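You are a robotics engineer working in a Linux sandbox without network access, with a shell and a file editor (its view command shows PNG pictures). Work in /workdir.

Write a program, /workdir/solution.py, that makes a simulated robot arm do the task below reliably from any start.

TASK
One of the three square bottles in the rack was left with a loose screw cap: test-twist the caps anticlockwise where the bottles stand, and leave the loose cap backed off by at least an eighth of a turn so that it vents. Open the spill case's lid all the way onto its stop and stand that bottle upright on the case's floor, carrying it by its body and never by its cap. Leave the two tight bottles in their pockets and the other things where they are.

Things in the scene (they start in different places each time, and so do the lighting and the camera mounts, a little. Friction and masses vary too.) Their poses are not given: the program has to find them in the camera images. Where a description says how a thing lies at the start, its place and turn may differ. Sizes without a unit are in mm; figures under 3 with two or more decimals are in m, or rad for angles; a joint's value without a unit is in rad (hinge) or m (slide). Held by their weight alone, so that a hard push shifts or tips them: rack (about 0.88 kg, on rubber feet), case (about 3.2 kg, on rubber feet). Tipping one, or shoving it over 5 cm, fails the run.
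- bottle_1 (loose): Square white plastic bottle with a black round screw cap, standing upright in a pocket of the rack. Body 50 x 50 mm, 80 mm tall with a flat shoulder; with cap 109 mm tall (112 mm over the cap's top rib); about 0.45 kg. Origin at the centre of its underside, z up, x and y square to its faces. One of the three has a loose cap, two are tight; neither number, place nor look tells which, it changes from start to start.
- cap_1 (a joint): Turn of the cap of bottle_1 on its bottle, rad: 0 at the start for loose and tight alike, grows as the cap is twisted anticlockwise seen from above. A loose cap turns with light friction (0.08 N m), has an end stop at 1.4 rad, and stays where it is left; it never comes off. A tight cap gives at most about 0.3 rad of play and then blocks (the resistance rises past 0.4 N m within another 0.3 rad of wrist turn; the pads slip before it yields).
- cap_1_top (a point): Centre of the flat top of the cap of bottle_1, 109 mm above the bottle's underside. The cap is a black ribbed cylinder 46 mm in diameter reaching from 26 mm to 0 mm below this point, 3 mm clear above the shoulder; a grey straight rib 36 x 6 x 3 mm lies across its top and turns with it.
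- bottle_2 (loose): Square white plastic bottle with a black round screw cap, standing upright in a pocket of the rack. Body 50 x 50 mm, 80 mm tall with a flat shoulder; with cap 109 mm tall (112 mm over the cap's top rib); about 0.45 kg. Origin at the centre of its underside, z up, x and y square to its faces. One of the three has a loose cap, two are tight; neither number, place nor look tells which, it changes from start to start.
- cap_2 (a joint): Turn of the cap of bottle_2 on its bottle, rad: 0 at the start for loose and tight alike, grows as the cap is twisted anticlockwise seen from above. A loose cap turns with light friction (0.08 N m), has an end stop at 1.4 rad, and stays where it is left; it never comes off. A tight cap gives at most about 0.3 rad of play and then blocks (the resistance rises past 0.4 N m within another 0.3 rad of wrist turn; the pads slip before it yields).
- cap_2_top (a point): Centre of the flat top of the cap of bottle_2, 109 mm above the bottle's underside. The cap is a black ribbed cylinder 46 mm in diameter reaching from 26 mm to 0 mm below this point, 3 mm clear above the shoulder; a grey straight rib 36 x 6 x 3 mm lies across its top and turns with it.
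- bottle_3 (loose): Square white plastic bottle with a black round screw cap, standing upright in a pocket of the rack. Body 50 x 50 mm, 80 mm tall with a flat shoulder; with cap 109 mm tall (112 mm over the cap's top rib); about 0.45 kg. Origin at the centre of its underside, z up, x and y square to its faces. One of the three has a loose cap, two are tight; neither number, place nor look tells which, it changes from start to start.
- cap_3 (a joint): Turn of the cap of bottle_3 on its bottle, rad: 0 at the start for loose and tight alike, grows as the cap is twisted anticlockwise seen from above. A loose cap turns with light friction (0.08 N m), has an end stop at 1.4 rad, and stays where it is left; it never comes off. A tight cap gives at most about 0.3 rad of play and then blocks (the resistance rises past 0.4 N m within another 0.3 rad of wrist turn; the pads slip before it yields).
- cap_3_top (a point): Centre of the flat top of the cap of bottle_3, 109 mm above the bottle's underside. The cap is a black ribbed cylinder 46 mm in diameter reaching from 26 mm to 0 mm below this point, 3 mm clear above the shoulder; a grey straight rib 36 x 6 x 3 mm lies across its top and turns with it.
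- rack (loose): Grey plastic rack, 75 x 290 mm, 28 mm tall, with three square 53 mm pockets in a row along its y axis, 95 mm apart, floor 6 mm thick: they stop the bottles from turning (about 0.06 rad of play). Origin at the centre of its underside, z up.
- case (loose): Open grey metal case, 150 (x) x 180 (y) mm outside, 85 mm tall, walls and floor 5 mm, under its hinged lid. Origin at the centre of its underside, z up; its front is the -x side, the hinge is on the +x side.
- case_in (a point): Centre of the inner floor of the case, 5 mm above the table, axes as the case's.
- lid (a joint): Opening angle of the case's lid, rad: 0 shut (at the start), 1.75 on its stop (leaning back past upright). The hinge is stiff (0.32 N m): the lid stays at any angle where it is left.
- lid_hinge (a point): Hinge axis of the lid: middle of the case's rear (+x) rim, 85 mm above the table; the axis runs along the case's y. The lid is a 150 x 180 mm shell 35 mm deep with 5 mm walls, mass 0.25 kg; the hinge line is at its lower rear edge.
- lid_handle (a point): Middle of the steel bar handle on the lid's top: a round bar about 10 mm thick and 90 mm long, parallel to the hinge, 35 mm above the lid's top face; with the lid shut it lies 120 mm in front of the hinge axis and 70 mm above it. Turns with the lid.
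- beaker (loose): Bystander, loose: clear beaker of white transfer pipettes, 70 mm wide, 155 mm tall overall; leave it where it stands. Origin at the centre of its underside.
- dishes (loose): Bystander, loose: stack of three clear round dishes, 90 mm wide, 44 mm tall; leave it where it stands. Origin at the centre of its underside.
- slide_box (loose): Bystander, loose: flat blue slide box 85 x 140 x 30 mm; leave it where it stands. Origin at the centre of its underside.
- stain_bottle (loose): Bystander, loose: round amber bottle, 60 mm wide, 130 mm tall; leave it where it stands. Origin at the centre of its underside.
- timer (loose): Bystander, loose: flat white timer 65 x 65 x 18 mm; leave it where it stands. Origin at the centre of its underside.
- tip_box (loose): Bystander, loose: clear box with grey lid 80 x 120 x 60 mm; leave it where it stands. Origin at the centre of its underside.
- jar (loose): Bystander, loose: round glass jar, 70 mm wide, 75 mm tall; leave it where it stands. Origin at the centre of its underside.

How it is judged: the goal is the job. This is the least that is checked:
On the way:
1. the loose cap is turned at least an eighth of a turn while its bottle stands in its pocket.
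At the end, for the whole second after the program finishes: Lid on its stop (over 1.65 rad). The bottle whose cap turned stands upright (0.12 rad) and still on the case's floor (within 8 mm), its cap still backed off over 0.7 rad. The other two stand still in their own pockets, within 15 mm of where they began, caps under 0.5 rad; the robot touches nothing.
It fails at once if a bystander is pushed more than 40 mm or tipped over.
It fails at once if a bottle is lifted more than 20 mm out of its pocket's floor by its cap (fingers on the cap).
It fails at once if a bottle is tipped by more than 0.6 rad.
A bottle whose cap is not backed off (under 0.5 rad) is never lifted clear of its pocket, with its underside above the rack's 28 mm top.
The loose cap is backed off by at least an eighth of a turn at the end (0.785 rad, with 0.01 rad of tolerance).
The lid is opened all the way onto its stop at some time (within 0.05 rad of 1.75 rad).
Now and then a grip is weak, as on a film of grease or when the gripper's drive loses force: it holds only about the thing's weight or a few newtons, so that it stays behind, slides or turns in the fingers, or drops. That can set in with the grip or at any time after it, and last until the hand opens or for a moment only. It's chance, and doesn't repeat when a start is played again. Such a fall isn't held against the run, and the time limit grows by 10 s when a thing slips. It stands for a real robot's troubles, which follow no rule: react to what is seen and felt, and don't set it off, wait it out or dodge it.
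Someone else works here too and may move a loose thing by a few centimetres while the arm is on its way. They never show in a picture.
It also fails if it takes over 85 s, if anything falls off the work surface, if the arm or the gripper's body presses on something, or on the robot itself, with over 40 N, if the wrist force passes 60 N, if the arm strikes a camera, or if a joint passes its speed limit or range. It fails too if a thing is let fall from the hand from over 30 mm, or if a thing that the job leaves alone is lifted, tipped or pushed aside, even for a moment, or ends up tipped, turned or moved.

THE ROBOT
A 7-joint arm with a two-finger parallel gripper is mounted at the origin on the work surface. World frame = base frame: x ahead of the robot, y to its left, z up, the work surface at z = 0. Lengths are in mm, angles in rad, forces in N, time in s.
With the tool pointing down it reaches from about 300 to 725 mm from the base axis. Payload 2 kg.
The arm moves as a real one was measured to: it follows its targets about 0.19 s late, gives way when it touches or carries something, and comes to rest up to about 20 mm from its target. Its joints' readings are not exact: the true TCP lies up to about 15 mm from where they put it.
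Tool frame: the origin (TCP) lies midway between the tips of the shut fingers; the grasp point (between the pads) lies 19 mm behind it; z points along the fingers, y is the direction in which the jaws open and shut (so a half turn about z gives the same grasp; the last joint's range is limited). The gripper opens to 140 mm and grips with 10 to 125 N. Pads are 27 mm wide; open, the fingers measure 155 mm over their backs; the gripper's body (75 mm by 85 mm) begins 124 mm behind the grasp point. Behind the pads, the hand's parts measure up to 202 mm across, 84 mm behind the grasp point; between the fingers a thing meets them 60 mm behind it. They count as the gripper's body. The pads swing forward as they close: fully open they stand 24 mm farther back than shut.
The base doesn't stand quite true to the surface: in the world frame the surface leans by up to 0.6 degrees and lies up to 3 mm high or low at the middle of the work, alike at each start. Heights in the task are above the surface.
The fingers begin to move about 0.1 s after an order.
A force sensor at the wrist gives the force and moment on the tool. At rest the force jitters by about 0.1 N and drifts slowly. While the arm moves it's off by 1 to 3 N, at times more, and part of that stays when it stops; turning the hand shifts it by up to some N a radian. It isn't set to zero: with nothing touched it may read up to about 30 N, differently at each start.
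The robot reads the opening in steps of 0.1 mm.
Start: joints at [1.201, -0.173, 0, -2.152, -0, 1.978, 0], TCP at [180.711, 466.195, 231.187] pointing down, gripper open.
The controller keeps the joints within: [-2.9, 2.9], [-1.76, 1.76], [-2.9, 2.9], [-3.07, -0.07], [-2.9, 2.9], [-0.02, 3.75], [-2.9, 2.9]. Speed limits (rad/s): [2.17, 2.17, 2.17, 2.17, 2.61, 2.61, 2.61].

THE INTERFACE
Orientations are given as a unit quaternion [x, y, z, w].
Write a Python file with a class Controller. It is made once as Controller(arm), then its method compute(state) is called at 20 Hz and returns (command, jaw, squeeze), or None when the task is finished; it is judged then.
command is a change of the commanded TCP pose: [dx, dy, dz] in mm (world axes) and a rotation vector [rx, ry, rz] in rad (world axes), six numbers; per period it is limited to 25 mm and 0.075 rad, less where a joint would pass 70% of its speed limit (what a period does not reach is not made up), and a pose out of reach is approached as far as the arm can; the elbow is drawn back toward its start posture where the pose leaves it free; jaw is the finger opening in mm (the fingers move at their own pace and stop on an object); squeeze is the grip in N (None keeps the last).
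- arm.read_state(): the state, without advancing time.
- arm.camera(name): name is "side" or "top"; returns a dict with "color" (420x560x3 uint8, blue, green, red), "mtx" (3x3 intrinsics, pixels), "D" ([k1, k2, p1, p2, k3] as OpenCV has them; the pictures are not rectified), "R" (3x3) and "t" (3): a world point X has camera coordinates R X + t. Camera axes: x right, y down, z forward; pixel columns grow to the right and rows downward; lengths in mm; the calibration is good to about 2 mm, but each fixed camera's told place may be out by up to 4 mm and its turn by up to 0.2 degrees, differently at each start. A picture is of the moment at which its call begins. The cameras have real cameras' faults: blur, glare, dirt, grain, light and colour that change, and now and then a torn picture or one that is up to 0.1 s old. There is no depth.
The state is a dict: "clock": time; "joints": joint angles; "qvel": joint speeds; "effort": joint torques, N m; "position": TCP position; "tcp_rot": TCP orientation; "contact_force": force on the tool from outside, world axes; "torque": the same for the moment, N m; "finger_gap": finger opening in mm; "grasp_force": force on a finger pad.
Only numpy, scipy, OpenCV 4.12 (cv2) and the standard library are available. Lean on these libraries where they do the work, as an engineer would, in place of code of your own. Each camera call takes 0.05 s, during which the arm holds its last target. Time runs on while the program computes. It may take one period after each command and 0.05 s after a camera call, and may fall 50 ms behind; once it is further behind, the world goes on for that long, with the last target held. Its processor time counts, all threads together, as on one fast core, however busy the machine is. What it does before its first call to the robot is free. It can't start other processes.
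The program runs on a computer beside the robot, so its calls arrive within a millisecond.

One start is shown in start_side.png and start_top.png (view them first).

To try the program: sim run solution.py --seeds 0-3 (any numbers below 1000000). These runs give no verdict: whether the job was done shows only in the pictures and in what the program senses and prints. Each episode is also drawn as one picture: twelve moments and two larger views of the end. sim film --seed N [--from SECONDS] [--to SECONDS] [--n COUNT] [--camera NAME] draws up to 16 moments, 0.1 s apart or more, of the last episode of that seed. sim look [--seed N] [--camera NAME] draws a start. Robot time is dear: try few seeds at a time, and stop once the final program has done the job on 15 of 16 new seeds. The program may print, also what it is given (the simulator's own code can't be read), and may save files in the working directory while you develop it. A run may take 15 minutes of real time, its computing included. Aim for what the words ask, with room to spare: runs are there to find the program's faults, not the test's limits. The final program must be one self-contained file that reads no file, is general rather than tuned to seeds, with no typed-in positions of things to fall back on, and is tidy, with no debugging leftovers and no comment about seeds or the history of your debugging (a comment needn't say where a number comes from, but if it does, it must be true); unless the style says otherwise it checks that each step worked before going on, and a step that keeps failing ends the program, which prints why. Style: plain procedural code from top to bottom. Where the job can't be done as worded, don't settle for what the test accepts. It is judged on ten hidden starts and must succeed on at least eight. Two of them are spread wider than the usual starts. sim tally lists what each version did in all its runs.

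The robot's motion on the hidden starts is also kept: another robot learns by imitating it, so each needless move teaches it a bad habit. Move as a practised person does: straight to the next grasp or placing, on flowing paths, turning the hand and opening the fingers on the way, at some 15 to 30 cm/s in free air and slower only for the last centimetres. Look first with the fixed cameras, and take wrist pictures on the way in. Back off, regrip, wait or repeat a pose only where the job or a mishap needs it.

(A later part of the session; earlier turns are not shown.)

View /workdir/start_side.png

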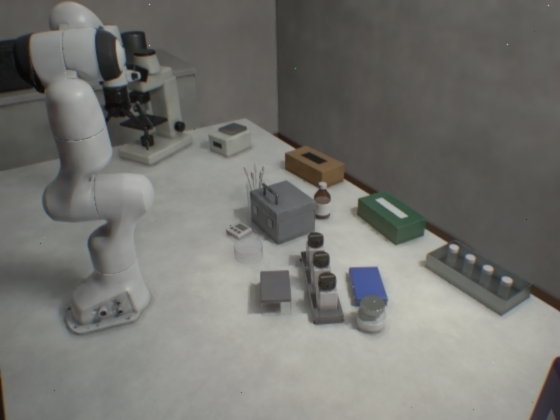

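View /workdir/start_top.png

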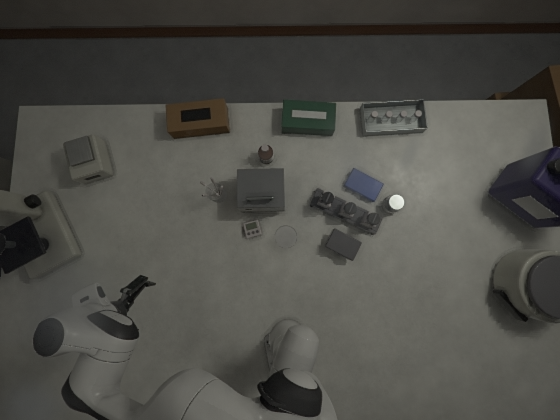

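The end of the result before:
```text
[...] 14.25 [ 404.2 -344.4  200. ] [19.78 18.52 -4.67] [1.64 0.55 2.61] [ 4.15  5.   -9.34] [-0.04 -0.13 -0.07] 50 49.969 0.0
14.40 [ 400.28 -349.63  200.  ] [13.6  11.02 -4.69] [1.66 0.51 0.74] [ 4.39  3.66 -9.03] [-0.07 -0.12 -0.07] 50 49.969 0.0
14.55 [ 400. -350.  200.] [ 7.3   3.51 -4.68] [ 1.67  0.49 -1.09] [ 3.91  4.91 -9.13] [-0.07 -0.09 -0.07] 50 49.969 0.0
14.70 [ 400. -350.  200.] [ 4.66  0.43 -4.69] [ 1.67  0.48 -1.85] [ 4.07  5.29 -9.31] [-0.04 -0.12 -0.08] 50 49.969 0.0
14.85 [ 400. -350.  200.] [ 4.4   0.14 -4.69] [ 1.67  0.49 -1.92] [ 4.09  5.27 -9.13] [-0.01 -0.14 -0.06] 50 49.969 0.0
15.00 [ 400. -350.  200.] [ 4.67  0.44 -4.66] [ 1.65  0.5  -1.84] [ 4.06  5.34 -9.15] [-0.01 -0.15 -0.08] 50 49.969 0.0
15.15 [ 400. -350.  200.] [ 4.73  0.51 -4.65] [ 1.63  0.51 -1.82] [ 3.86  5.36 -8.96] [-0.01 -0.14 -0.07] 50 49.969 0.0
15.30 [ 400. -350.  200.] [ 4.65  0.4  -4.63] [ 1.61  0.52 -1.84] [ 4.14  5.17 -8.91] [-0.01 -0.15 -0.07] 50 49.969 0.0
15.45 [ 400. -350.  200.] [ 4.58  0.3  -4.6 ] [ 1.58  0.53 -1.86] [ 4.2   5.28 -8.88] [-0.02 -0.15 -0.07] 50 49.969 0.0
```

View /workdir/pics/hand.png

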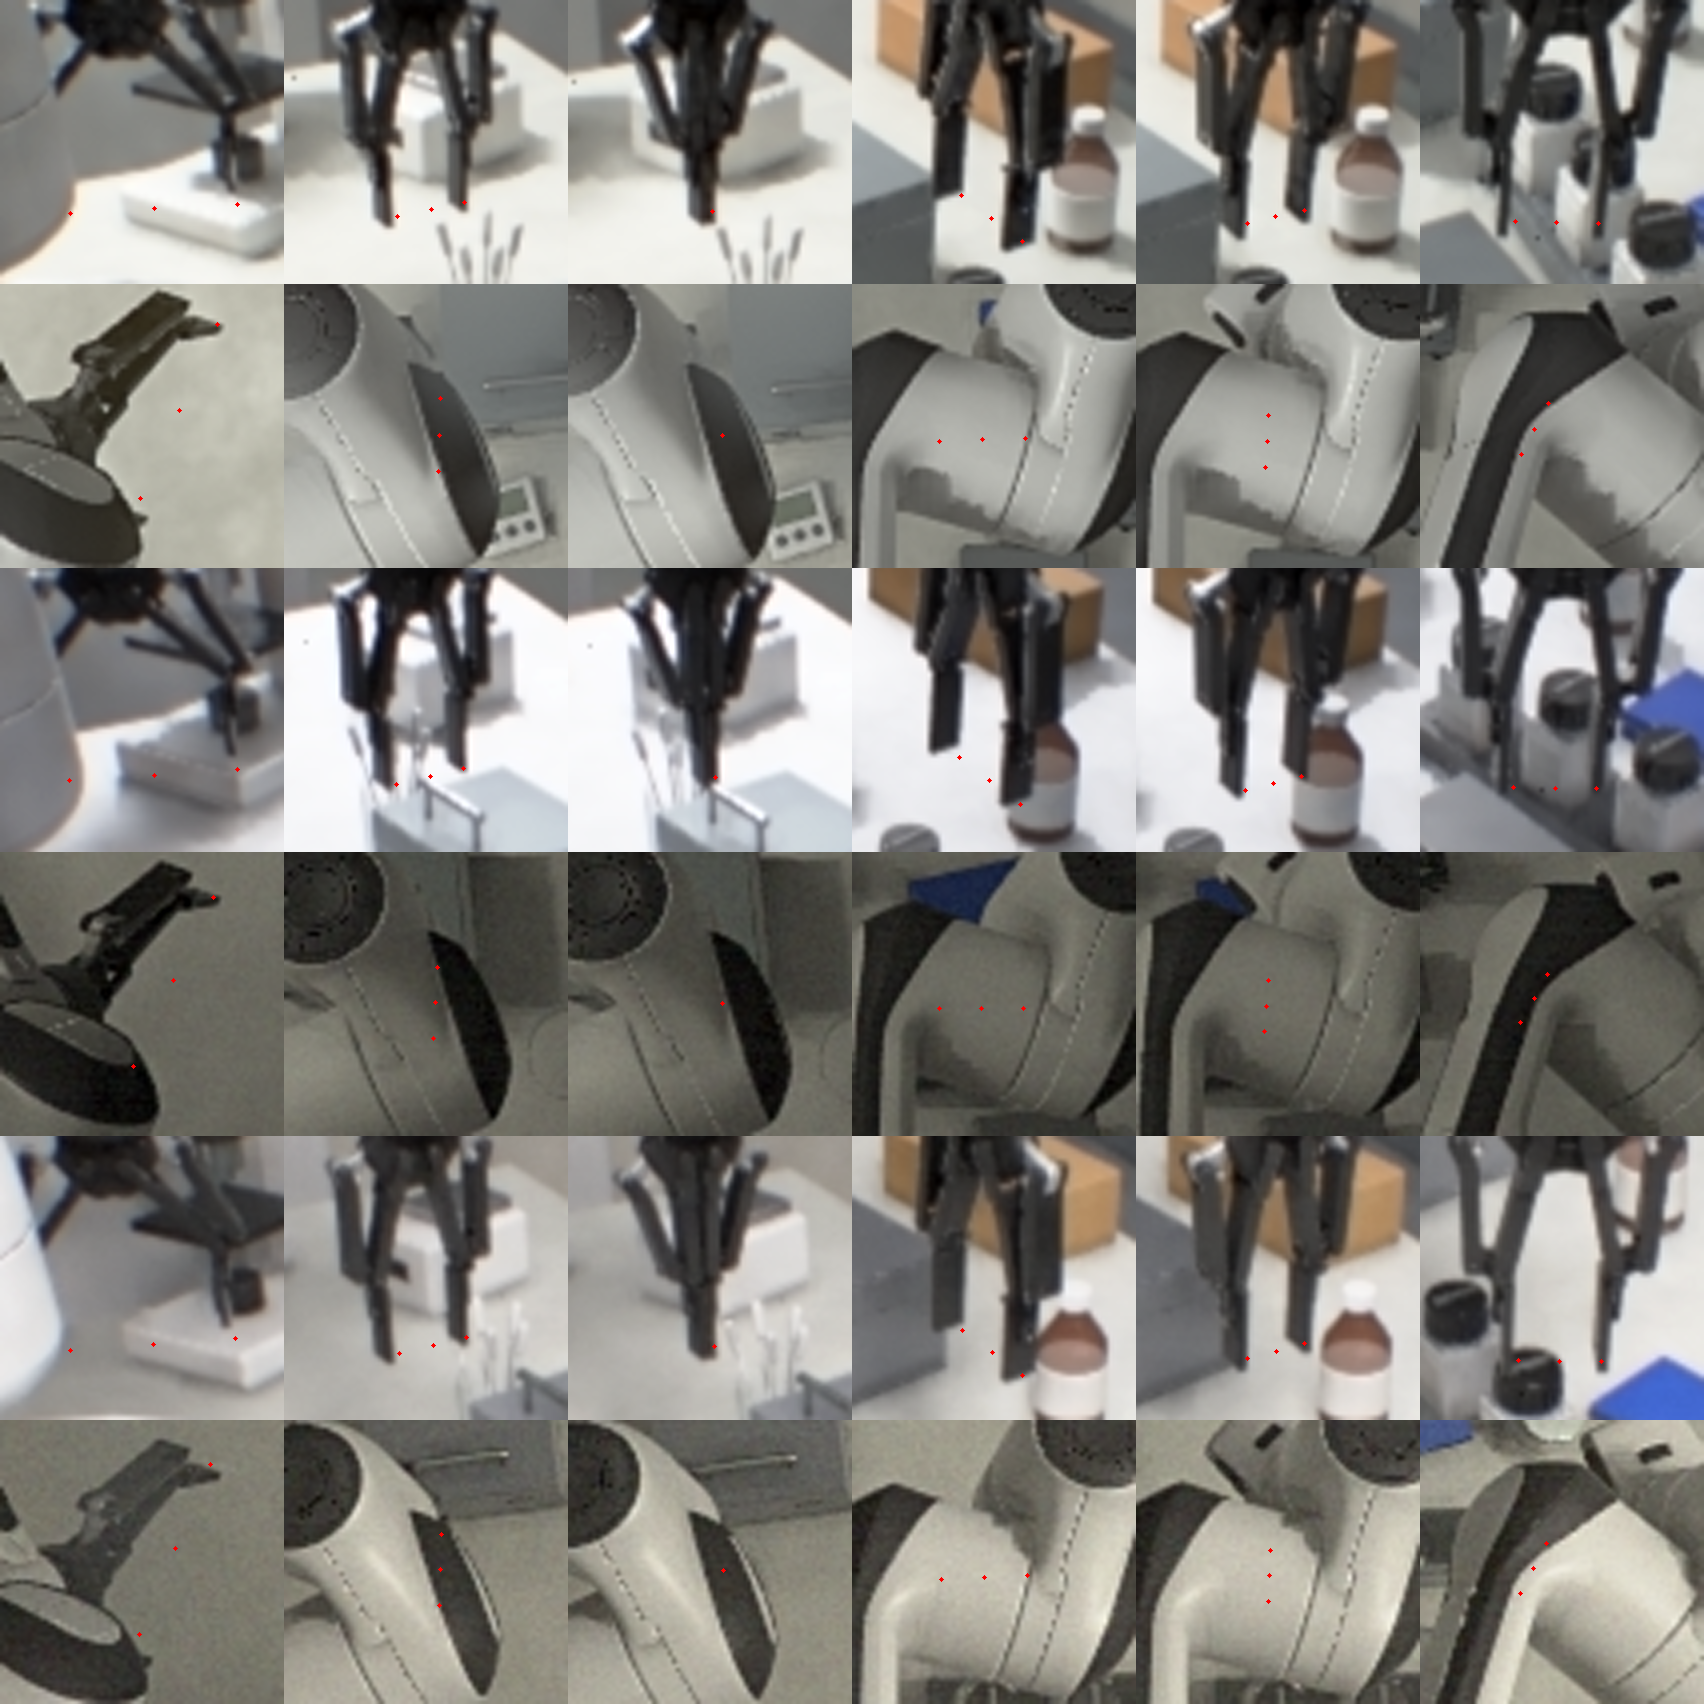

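```bash
cd /workdir; cat > dev/vis.py <<'E'
import cv2
import numpy as np
from scipy.spatial.transform import Rotation

cv2.setNumThreads(1)
UP = np.array([0.0, 0.0, 1.0])
BLACK, GREY, WHITE = 0, 1, 2


def unit(v):
    return v / np.linalg.norm(v, axis=-1, keepdims=True)


def turn_z(angle):
    c, s = np.cos(angle), np.sin(angle)
    return np.array([[c, -s, 0.0], [s, c, 0.0], [0.0, 0.0, 1.0]])


def prism(outline, z0, z1, tone):
    """Upright convex solid: its face planes and points along its edges, each with its two faces."""
    n = len(outline)
    low, high = np.c_[outline, np.full(n, z0)], np.c_[outline, np.full(n, z1)]
    normals = np.vstack([unit(np.cross(np.roll(low, -1, 0) - low, UP)), -UP, UP])
    offsets = np.r_[(normals[:n] * low).sum(1), -z0, z1]
    points, tangents, faces = [], [], []
    for i in range(n):
        j = (i + 1) % n
        for a, b, other in ((low[i], low[j], n), (high[i], high[j], n + 1), (low[j], high[j], j)):
            count = max(1, round(np.linalg.norm(b - a) / (5 if tone == BLACK else 10)))
            points += [a + (b - a) * (k + 0.5) / count for k in range(count)]
            tangents += [unit(b - a)] * count
            faces += [(i, other)] * count
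    return dict(normals=normals, offsets=offsets, tone=tone, points=np.array(points),
                tangents=np.array(tangents), faces=np.array(faces))


def box(x, y, size_x, size_y, z0, z1, tone):
    corners = np.array([[-1, -1], [1, -1], [1, 1], [-1, 1]]) * [size_x / 2, size_y / 2]
    return prism(corners + [x, y], z0, z1, tone)


def cylinder(x, y, radius, z0, z1, tone):
    a = np.arange(16) * np.pi / 8
    return prism(np.c_[x + radius * np.cos(a), y + radius * np.sin(a)], z0, z1, tone)


POCKETS = (95.0, 0.0, -95.0)
CASE = [box(0, 0, 150, 180, 0, 120, GREY)]
RACK = ([box(0, 0, 75, 290, 0, 28, GREY)] + [box(0, y, 50, 50, 28, 86, WHITE) for y in POCKETS]
        + [cylinder(0, y, 23, 89, 115, BLACK) for y in POCKETS])


def first_hit(solids, eye, points):
    """For rays from the eye through the points: where they meet a solid (1 = at the point), and its tone."""
    reach, tone = np.full(len(points), np.inf), np.full(len(points), WHITE)
    for solid in solids:
        slope = (points - eye) @ solid["normals"].T + 1e-9
        t = (solid["offsets"] - solid["normals"] @ eye) / slope
        enter, leave = np.where(slope < 0, t, -np.inf).max(1), np.where(slope > 0, t, np.inf).min(1)
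        hit = (enter < leave) & (enter < reach)
        reach[hit], tone[hit] = enter[hit], solid["tone"]
    return reach, tone


def visible_edges(solids, eye):
    """Outline points seen from the eye, and their tangents, directed so that the brighter side is the same."""
    points, tangents = [], []
    for solid in solids:
        facing = (solid["normals"] @ eye > solid["offsets"])[solid["faces"]]
        outline = facing[:, 0] != facing[:, 1]
        points.append(solid["points"][outline])
        tangents.append(solid["tangents"][outline])
    points, tangents = np.vstack(points), np.vstack(tangents)
    across = 2.0 * unit(np.cross(points - eye, tangents))
    reach, tone = first_hit(solids, eye, np.vstack([points, points + across, points - across]))
    _, left, right = np.split(tone, 3)
    keep = (reach[:len(points)] > 0.998) & (left != right)
    return points[keep], (tangents * np.sign(left - right)[:, None])[keep]


def project(view, points):
    p = points @ view["P"][:, :3].T + view["P"][:, 3]
    return p[..., :2] / p[..., 2:]


def make_view(shots):
    """Edge field of a camera's pictures, evened out for brightness and contrast."""
    shot = shots[0]
    K, R, t = (np.asarray(shot[k], float) for k in ("mtx", "R", "t"))
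    grey = np.mean([cv2.cvtColor(s["color"], cv2.COLOR_BGR2GRAY) for s in shots], axis=0, dtype=np.float32)
    if np.any(shot["D"]):
        grey = cv2.undistort(grey, K, np.asarray(shot["D"], float))
    smooth = cv2.GaussianBlur(grey, (0, 0), 0.6)
    gx, gy = (cv2.Sobel(smooth, cv2.CV_32F, dx, 1 - dx, scale=0.125) for dx in (1, 0))
    level = cv2.sqrt(cv2.blur(gx * gx + gy * gy, (9, 9)) + (0.025 * cv2.blur(smooth, (15, 15)) + 0.3) ** 2)
    return dict(P=K @ np.c_[R, t], eye=-R.T @ t, grey=grey, edges=cv2.merge([gx / level, gy / level]))


def edge_pixels(view, points, tangents):
    """Pixels of the edge points and unit normals there, pointing to the brighter side."""
    pixels = project(view, points)
    along = unit(project(view, points + tangents) - pixels)
    return pixels, np.c_[-along[:, 1], along[:, 0]]


def edge_match(edges, pixels, normals):
    field = cv2.remap(edges, pixels.astype(np.float32), None, cv2.INTER_LINEAR)
    normals = normals.astype(np.float32)
    return field[..., 0] * normals[:, 0] + field[..., 1] * normals[:, 1]


def place(pose, local):
    return np.asarray(local, float) @ turn_z(pose[2]).T + [pose[0], pose[1], 0.0]


def outline(solids, pose, view):
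    return visible_edges(solids, turn_z(-pose[2]) @ (view["eye"] - [pose[0], pose[1], 0.0]))


def grid(reach, step):
    ticks = np.arange(-reach, reach + step / 2, step)
    return np.stack(np.meshgrid(ticks, ticks), -1).reshape(-1, 2)


def search(outlines, views, pose, shifts, turns, field="edges", stride=1):
    """Best pose on a grid of shifts and turns about the given one, and its mean edge match."""
    total, count = np.zeros((len(turns), len(shifts))), 0
    for (points, tangents), view in zip(outlines, views):
        points, tangents = points[::stride], tangents[::stride]
        centre = place(pose, points.mean(0))
        moves = (project(view, centre + np.c_[shifts, np.zeros(len(shifts))]) - project(view, centre)).astype(np.float32)
        count += len(points)
        for k, turn in enumerate(turns):
            turned = pose + [0, 0, turn]
            pixels, normals = edge_pixels(view, place(turned, points), tangents @ turn_z(turned[2]).T)
            pixels=pixels.astype(np.float32)
            f = cv2.remap(view[field], pixels[:,0] + moves[:, :1], pixels[:,1] + moves[:, 1:], cv2.INTER_LINEAR)
            total[k] += f.reshape(len(shifts), -1) @ normals.ravel().astype(np.float32)
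    k, i = np.unravel_index(total.argmax(), total.shape)
    return pose + np.r_[shifts[i], turns[k]], total[k, i] / count


def refine(solids, views, pose):
    outlines = [outline(solids, pose, v) for v in views]
    for step in (3.0, 1.2, 0.4):
        pose, score = search(outlines, views, pose, grid(3 * step, step), np.arange(-2, 3) * step / 100)
    return pose, score


def find(solids, views, max_turn):
    found = []
    for x in range(350, 751, 130):
        for y in range(-455, 456, 130):
            pose = np.array([x, y, 0.0])
            for turn in np.arange(-max_turn, max_turn + 0.01, 0.6):
                pose[2] = turn
                outlines = [outline(solids, pose, v) for v in views]
                found.append(search(outlines, views, pose, grid(66, 12), np.arange(-1.5, 2) * 0.15, "wide", len(outlines[0][0]) // 30))
    found.sort(key=lambda f: -f[1])
    return sorted((refine(solids, views, pose) + (s,) for pose, s in found[:6]), key=lambda f: -f[1])
E
cat > dev/tv.py <<'E'
import sys,pickle,time; sys.path.insert(0,'dev')
from vis import *
np.set_printoptions(precision=2,suppress=True,linewidth=200)
tiles=[]
for s in range(24):
    d=pickle.load(open(f'data/s{s}.pkl','rb'))
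    t=time.process_time()
    views=[make_view(d[c][:2]) for c in ('top','side')]
    for v in views: v['wide']=cv2.GaussianBlur(v['edges'],(0,0),1.5)
    t0=time.process_time()-t
    ims=[cv2.resize(cv2.normalize(d[c][0]['color'],None,0,255,cv2.NORM_MINMAX),None,fx=3,fy=3,interpolation=cv2.INTER_CUBIC) for c in ('top','side')]
    for nm,S,mt in (('case',CASE,0.3),('rack',RACK,0.9)):
        t=time.process_time()
        f=find(S,views,mt); t=time.process_time()-t
        p=f[0][0]; alt=[g[1] for g in f if np.linalg.norm(g[0]-p)>15]
        a,b=[refine(S,[v],p) for v in views]
        print(s,nm,p,'%.2f alt %.2f'%(f[0][1],max(alt+[0])),'top %.2f side %.2f'%(a[1],b[1]),b[0]-a[0],'t %.3f %.2f'%(t0,t))
        for im,v,q in zip(ims,views,(a,b)):
            for u in project(v,place(q[0],outline(S,q[0],v)[0])): cv2.circle(im,tuple(((u+.5)*3-.5).round().astype(int)),1,(0,0,255),-1)
    tiles.append(np.hstack([ims[0][420:840,500:1260],ims[1][480:900,540:1200]]))
cv2.imwrite('pics/fit.png',np.vstack([tiles[i] for i in (0,4,21,23)]))
E
OMP_NUM_THREADS=1 python3 dev/tv.py
```

View /workdir/pics/fit.png

```text
0 case [535.6  116.8    0.06] 0.93 alt 0.00 top 0.54 side 1.51 [-7.6  -4.2  -0.03] t 0.026 0.10
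0 rack [ 550.   -197.2    -0.17] 1.11 alt 0.72 top 1.22 side 1.42 [-7.   -4.8   0.01] t 0.026 0.77
1 case [608.8 115.2   0. ] 0.79 alt 0.63 top 0.39 side 1.24 [-3.4  -3.   -0.04] t 0.027 0.18
1 rack [480.8  -60.6    0.08] 0.92 alt 0.62 top 1.20 side 1.38 [  0.4  -13.8    0.01] t 0.027 0.67
2 case [541.2  280.     0.12] 1.02 alt 0.73 top 0.85 side 1.35 [-3.6   3.8  -0.02] t 0.018 0.15
2 rack [ 539.6  -179.2     0.19] 1.17 alt 0.73 top 1.25 side 1.34 [-1.8   5.2   0.01] t 0.018 0.72
3 case [502.2  133.    -0.13] 0.93 alt 0.54 top 0.96 side 1.26 [-9.   -7.2  -0.05] t 0.019 0.16
3 rack [ 528.8  -168.8     0.48] 0.77 alt 0.50 top 0.98 side 0.58 [-3.4 -0.8 -0. ] t 0.019 0.71
4 case [563.8  151.2   -0.11] 1.16 alt 0.00 top 0.87 side 1.51 [-4.   -3.   -0.01] t 0.014 0.14
4 rack [ 529.4  -132.8    -0.13] 1.18 alt 0.69 top 1.04 side 1.38 [-1.6 -0.4  0. ] t 0.014 0.68
5 case [551.6  219.    -0.04] 1.15 alt 0.59 top 1.10 side 1.21 [-1.2  -0.4  -0.02] t 0.014 0.14
5 rack [575.6  -43.6    0.46] 1.15 alt 0.77 top 1.21 side 1.09 [1.6 2.  0. ] t 0.014 0.67
6 case [556.4  304.4   -0.03] 1.55 alt 0.70 top 1.48 side 1.65 [2.  1.2 0. ] t 0.015 0.14
6 rack [ 528.   -168.8    -0.31] 1.17 alt 0.71 top 1.16 side 1.35 [ 2.6  4.6 -0. ] t 0.015 0.66
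7 case [428.2  277.8    0.05] 1.17 alt 0.00 top 1.23 side 1.40 [-7.4  -0.4  -0.03] t 0.016 0.16
7 rack [483.   -96.2   -0.26] 1.11 alt 0.68 top 1.18 side 1.33 [-4.4  3.   0. ] t 0.016 0.71
8 case [490.8  289.4   -0.17] 1.21 alt 1.06 top 1.39 side 1.63 [ -7.6  -12.8   -0.01] t 0.017 0.15
8 rack [ 560.6  -123.     -0.05] 1.15 alt 0.35 top 1.18 side 1.53 [-4.6 -7.6  0. ] t 0.017 0.74
9 case [515.6  124.2    0.11] 0.97 alt 0.54 top 1.17 side 1.56 [-12.2    0.8   -0.01] t 0.017 0.16
9 rack [ 586.8  -216.      0.23] 0.85 alt 0.61 top 1.27 side 1.18 [-10.2   1.4   0. ] t 0.017 0.76
10 case [502.8  204.8   -0.11] 0.84 alt 0.57 top 0.96 side 1.47 [-11.    -5.    -0.01] t 0.015 0.14
10 rack [ 587.4  -173.2    -0.41] 1.15 alt 0.71 top 1.20 side 1.37 [-1.    5.6   0.01] t 0.015 0.67
11 case [431.6  268.    -0.02] 1.39 alt 0.00 top 1.29 side 1.52 [ 0.8   3.   -0.01] t 0.015 0.13
11 rack [ 430.6  -288.6    -0.68] 1.11 alt 0.70 top 1.19 side 1.41 [ 6.  5. -0.] t 0.015 0.65
12 case [502.2  323.6   -0.12] 0.87 alt 0.45 top 0.57 side 1.38 [ 6.   11.2  -0.06] t 0.016 0.13
12 rack [ 600.2  -225.     -0.35] 1.08 alt 0.63 top 1.12 side 1.34 [-6.    1.4   0.01] t 0.016 0.63
13 case [539.2  225.4   -0.03] 1.02 alt 0.59 top 1.03 side 1.61 [-9.4  -3.8  -0.03] t 0.015 0.13
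13 rack [ 488.6  -181.8    -0.11] 1.13 alt 0.71 top 1.26 side 1.43 [-6.  -0.4  0. ] t 0.015 0.64
14 case [612.2  177.2    0.17] 0.60 alt 0.56 top 0.79 side 0.67 [ -5.6  -15.6   -0.07] t 0.020 0.16
14 rack [ 554.6  -155.2     0.17] 1.01 alt 0.57 top 0.97 side 1.23 [-2.2 -5.2 -0. ] t 0.020 0.73
15 case [496.4  300.2   -0.07] 0.94 alt 0.61 top 0.94 side 1.38 [ -8.6  -11.2    0.01] t 0.016 0.15
15 rack [541.4  -21.2   -0.11] 1.04 alt 0.60 top 1.05 side 1.40 [-4.6 -7.6  0. ] t 0.016 0.73
16 case [593.4  203.6    0.12] 1.41 alt 0.68 top 1.29 side 1.56 [-0.4  -3.   -0.02] t 0.019 0.16
16 rack [ 440.2  -258.2     0.01] 1.12 alt 0.38 top 1.01 side 1.50 [3.  3.6 0. ] t 0.019 0.69
17 case [482.6 184.   -0.1] 1.04 alt 0.56 top 0.59 side 1.52 [-1.2   4.2  -0.05] t 0.016 0.14
17 rack [ 565.   -182.2    -0.46] 1.17 alt 0.74 top 1.28 side 1.36 [ 3.4 -4.4  0. ] t 0.016 0.73
18 case [549.8  306.2    0.14] 1.45 alt 0.66 top 1.50 side 1.65 [ 1.2  8.2 -0. ] t 0.018 0.14
18 rack [ 594.2 -228.4   -0.5] 1.12 alt 0.68 top 1.14 side 1.30 [ 2.2  4.8 -0. ] t 0.018 0.72
19 case [468.4 180.8   0. ] 1.38 alt 0.70 top 1.33 side 1.64 [-3.   -8.6   0.01] t 0.015 0.16
19 rack [ 560.6  -144.     -0.38] 1.30 alt 0.80 top 1.17 side 1.50 [-0.8 -1.6  0. ] t 0.015 0.67
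20 case [420.4  219.     0.04] 1.17 alt 0.52 top 0.90 side 1.58 [ -5.6  -11.4    0.04] t 0.015 0.15
20 rack [ 457.6  -166.8    -0.39] 1.32 alt 0.82 top 1.14 side 1.59 [-1.2 -0.4  0. ] t 0.015 0.70
21 case [552.   177.4   -0.02] 0.94 alt 0.49 top 1.00 side 1.47 [-10.2  -13.8   -0.03] t 0.017 0.15
21 rack [ 542.2  -213.     -0.09] 0.89 alt 0.57 top 1.20 side 1.06 [-9.2 -9.8 -0. ] t 0.017 1.04
22 case [507.2  144.8    0.11] 1.09 alt 0.59 top 0.92 side 1.48 [-2.6   0.   -0.02] t 0.033 0.13
22 rack [ 539.2 -195.    -0.2] 1.21 alt 0.71 top 1.31 side 1.13 [-0.8   1.6   0.01] t 0.033 0.68
23 case [562.8  180.8    0.13] 1.05 alt 0.42 top 0.92 side 1.49 [-10.2   -7.8   -0.02] t 0.016 0.14
23 rack [ 605.2  -207.     -0.29] 0.84 alt 0.48 top 0.84 side 1.16 [-7.2 -0.4  0. ] t 0.016 0.73
```

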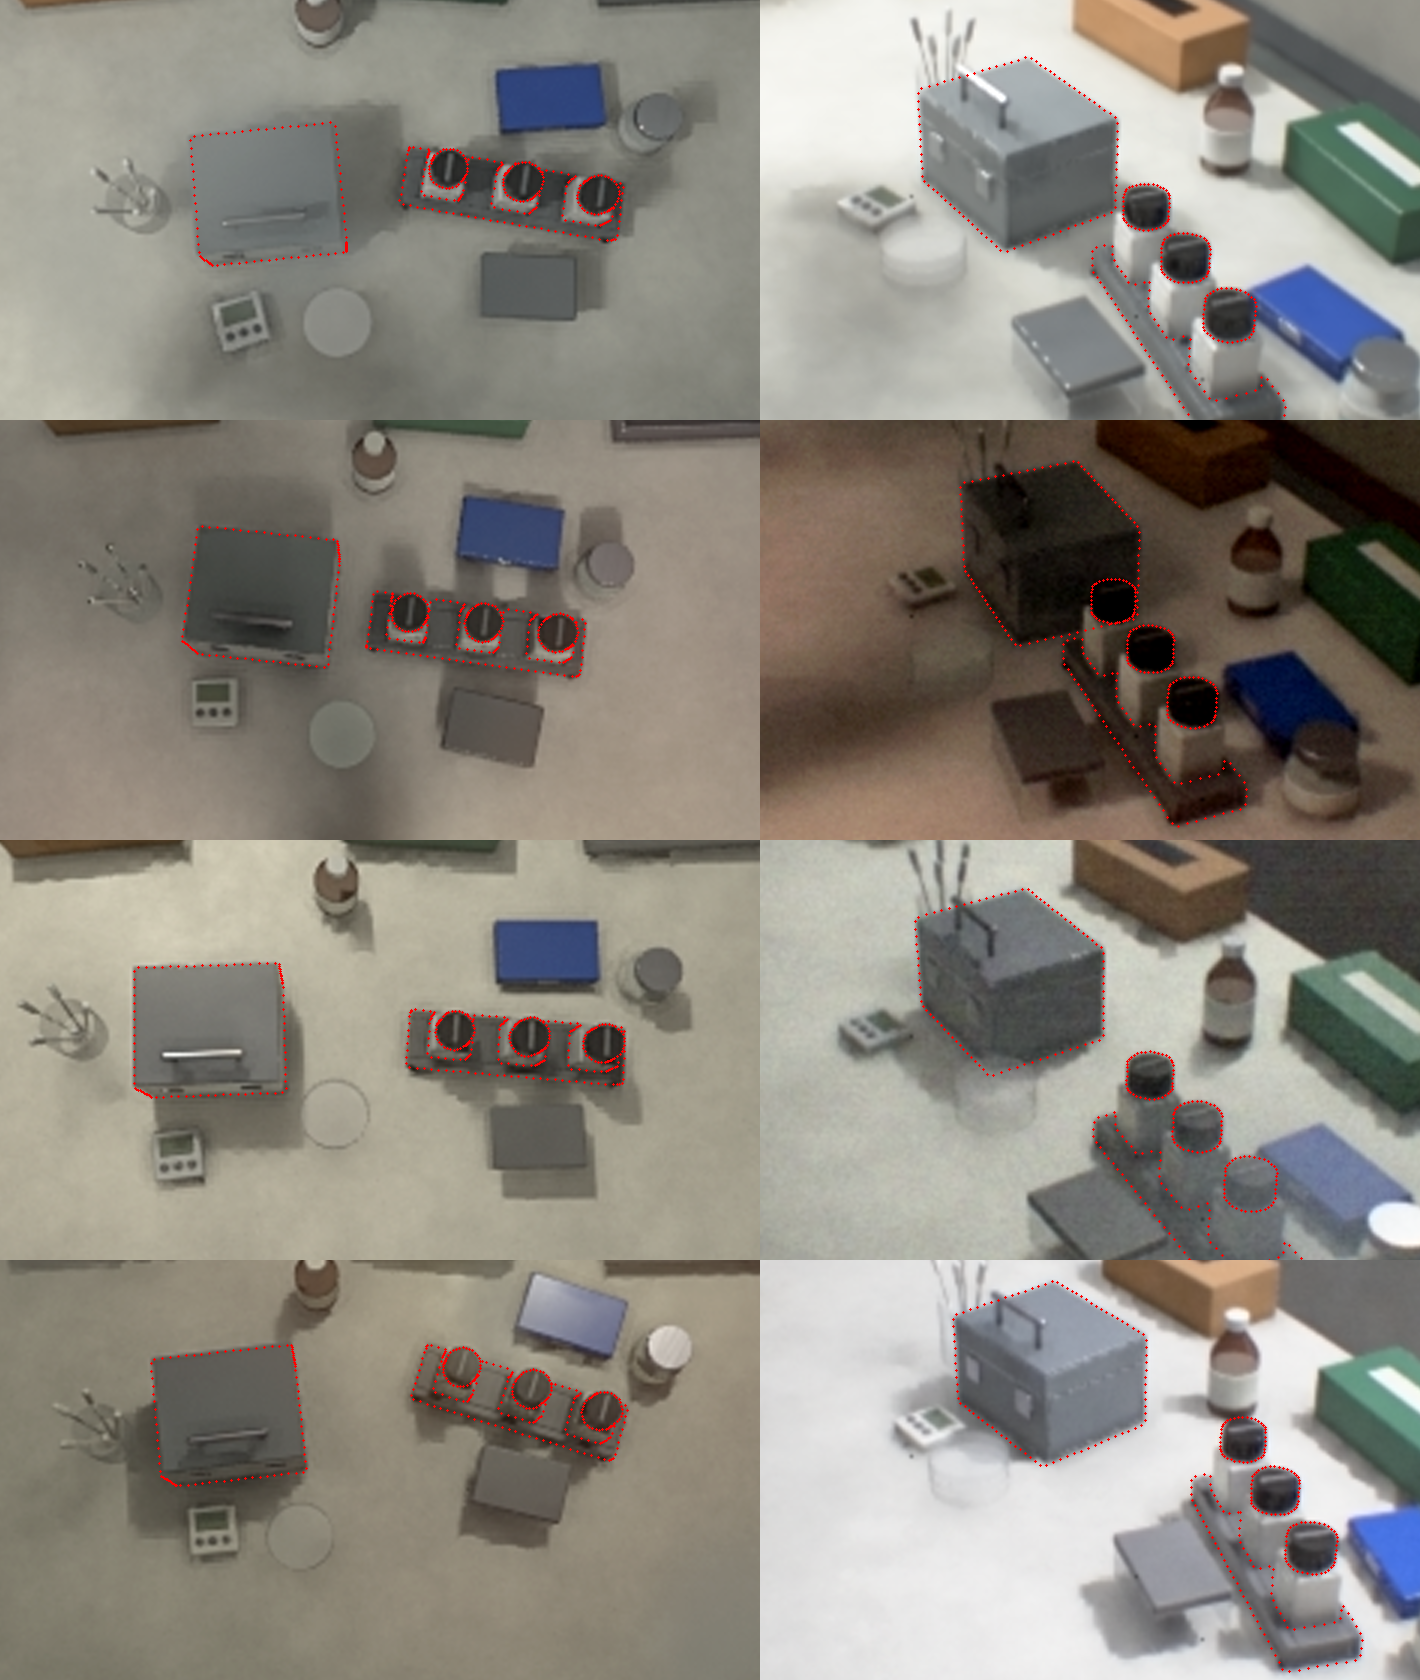

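```bash
cd /workdir; python3 - <<'E'
import pickle,numpy as np,cv2
from scipy.spatial.transform import Rotation as Ro
log,pics=pickle.load(open(f'data/e16.pkl','rb'))
row=[]
for k in (4,5,6):
    st=pics[k][0];c=pics[k][1];R=Ro.from_quat(st['tcp_rot'])
    pr=lambda X:(lambda u:u[:2]/u[2])(c['mtx']@(c['R']@X+c['t']))
    u=pr(st['position']+R.apply([0,0,-150])).round()
    im=cv2.resize(cv2.getRectSubPix(c['color'],(111,151),tuple(u)),None,fx=5,fy=5,interpolation=cv2.INTER_CUBIC)
    for z in range(0,301,50):
      for x,y,col in[(0,0,(0,0,255)),(0,80,(0,255,0)),(0,-80,(0,255,0)),(50,0,(255,0,0)),(100,0,(255,255,0))]:
        v=(pr(st['position']+R.apply([x,y,-z]))-u+[55.5,75.5])*5-.5
        cv2.circle(im,tuple(v.round().astype(int)),3,col,-1)
    row.append(im)
cv2.imwrite('pics/hand.png',np.hstack(row))
def fk(q):
    T=np.eye(4);o=[]
    for (a,d,al),t in zip([(0,333,0),(0,0,-1),(0,316,1),(82.5,0,1),(-82.5,384,-1),(0,0,1),(88,0,1)],q):
        A=np.eye(4);A[:3,:3]=Ro.from_euler('XZ',[al*np.pi/2,t]).as_matrix();A[:3,3]=np.array([a,0,0])+A[:3,2]*d;T=T@A
    return T
for st,*_ in pics:
    T=fk(st['joints']);print(T[:3,:3].T@(st['position']-T[:3,3]),st['joints'].round(2),Ro.from_quat(st['tcp_rot']).inv().apply([st['contact_force'],st['torque']]).round(2).ravel())
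E
```

View /workdir/pics/hand.png

```text
[-3.76414226e-13 -8.12680271e-13  3.50866000e+02] [ 1.2  -0.17  0.   -2.15  0.    1.98  0.  ] [ 0.44  3.51 -3.49 -0.23 -0.05 -0.08]
[ 7.26020170e-13 -4.12808028e-13  3.50866000e+02] [ 0.73 -0.22 -0.29 -2.2  -0.07  1.98 -1.08] [-0.53  4.61 -3.4  -0.32 -0.1  -0.06]
[ 8.81582478e-13 -3.42792154e-13  3.50866000e+02] [ 0.63 -0.2  -0.2  -2.19 -0.05  1.98 -1.1 ] [-0.76  4.27 -3.38 -0.29 -0.12 -0.07]
[ 7.12794850e-13 -6.96586731e-13  3.50866000e+02] [ 0.57 -0.2  -0.13 -2.18 -0.03  1.98 -1.1 ] [-0.19  4.64 -3.42 -0.3  -0.1  -0.08]
[ 7.25733869e-14 -8.26925827e-13  3.50866000e+02] [-0.06  0.04 -0.21 -1.99  0.    2.04 -0.3 ] [-0.11 -1.51 -3.78 -0.03 -0.18  0.03]
[8.61113585e-13 2.15889885e-14 3.50866000e+02] [-0.2   0.05 -0.07 -1.99  0.    2.04 -1.75] [-0.31  4.05 -3.39 -0.25 -0.15 -0.06]
[8.53186766e-13 1.40238511e-13 3.50866000e+02] [-0.56 -0.03 -0.16 -2.08  0.    2.04 -1.75] [ 0.6   2.55 -3.33 -0.19 -0.16 -0.06]
```

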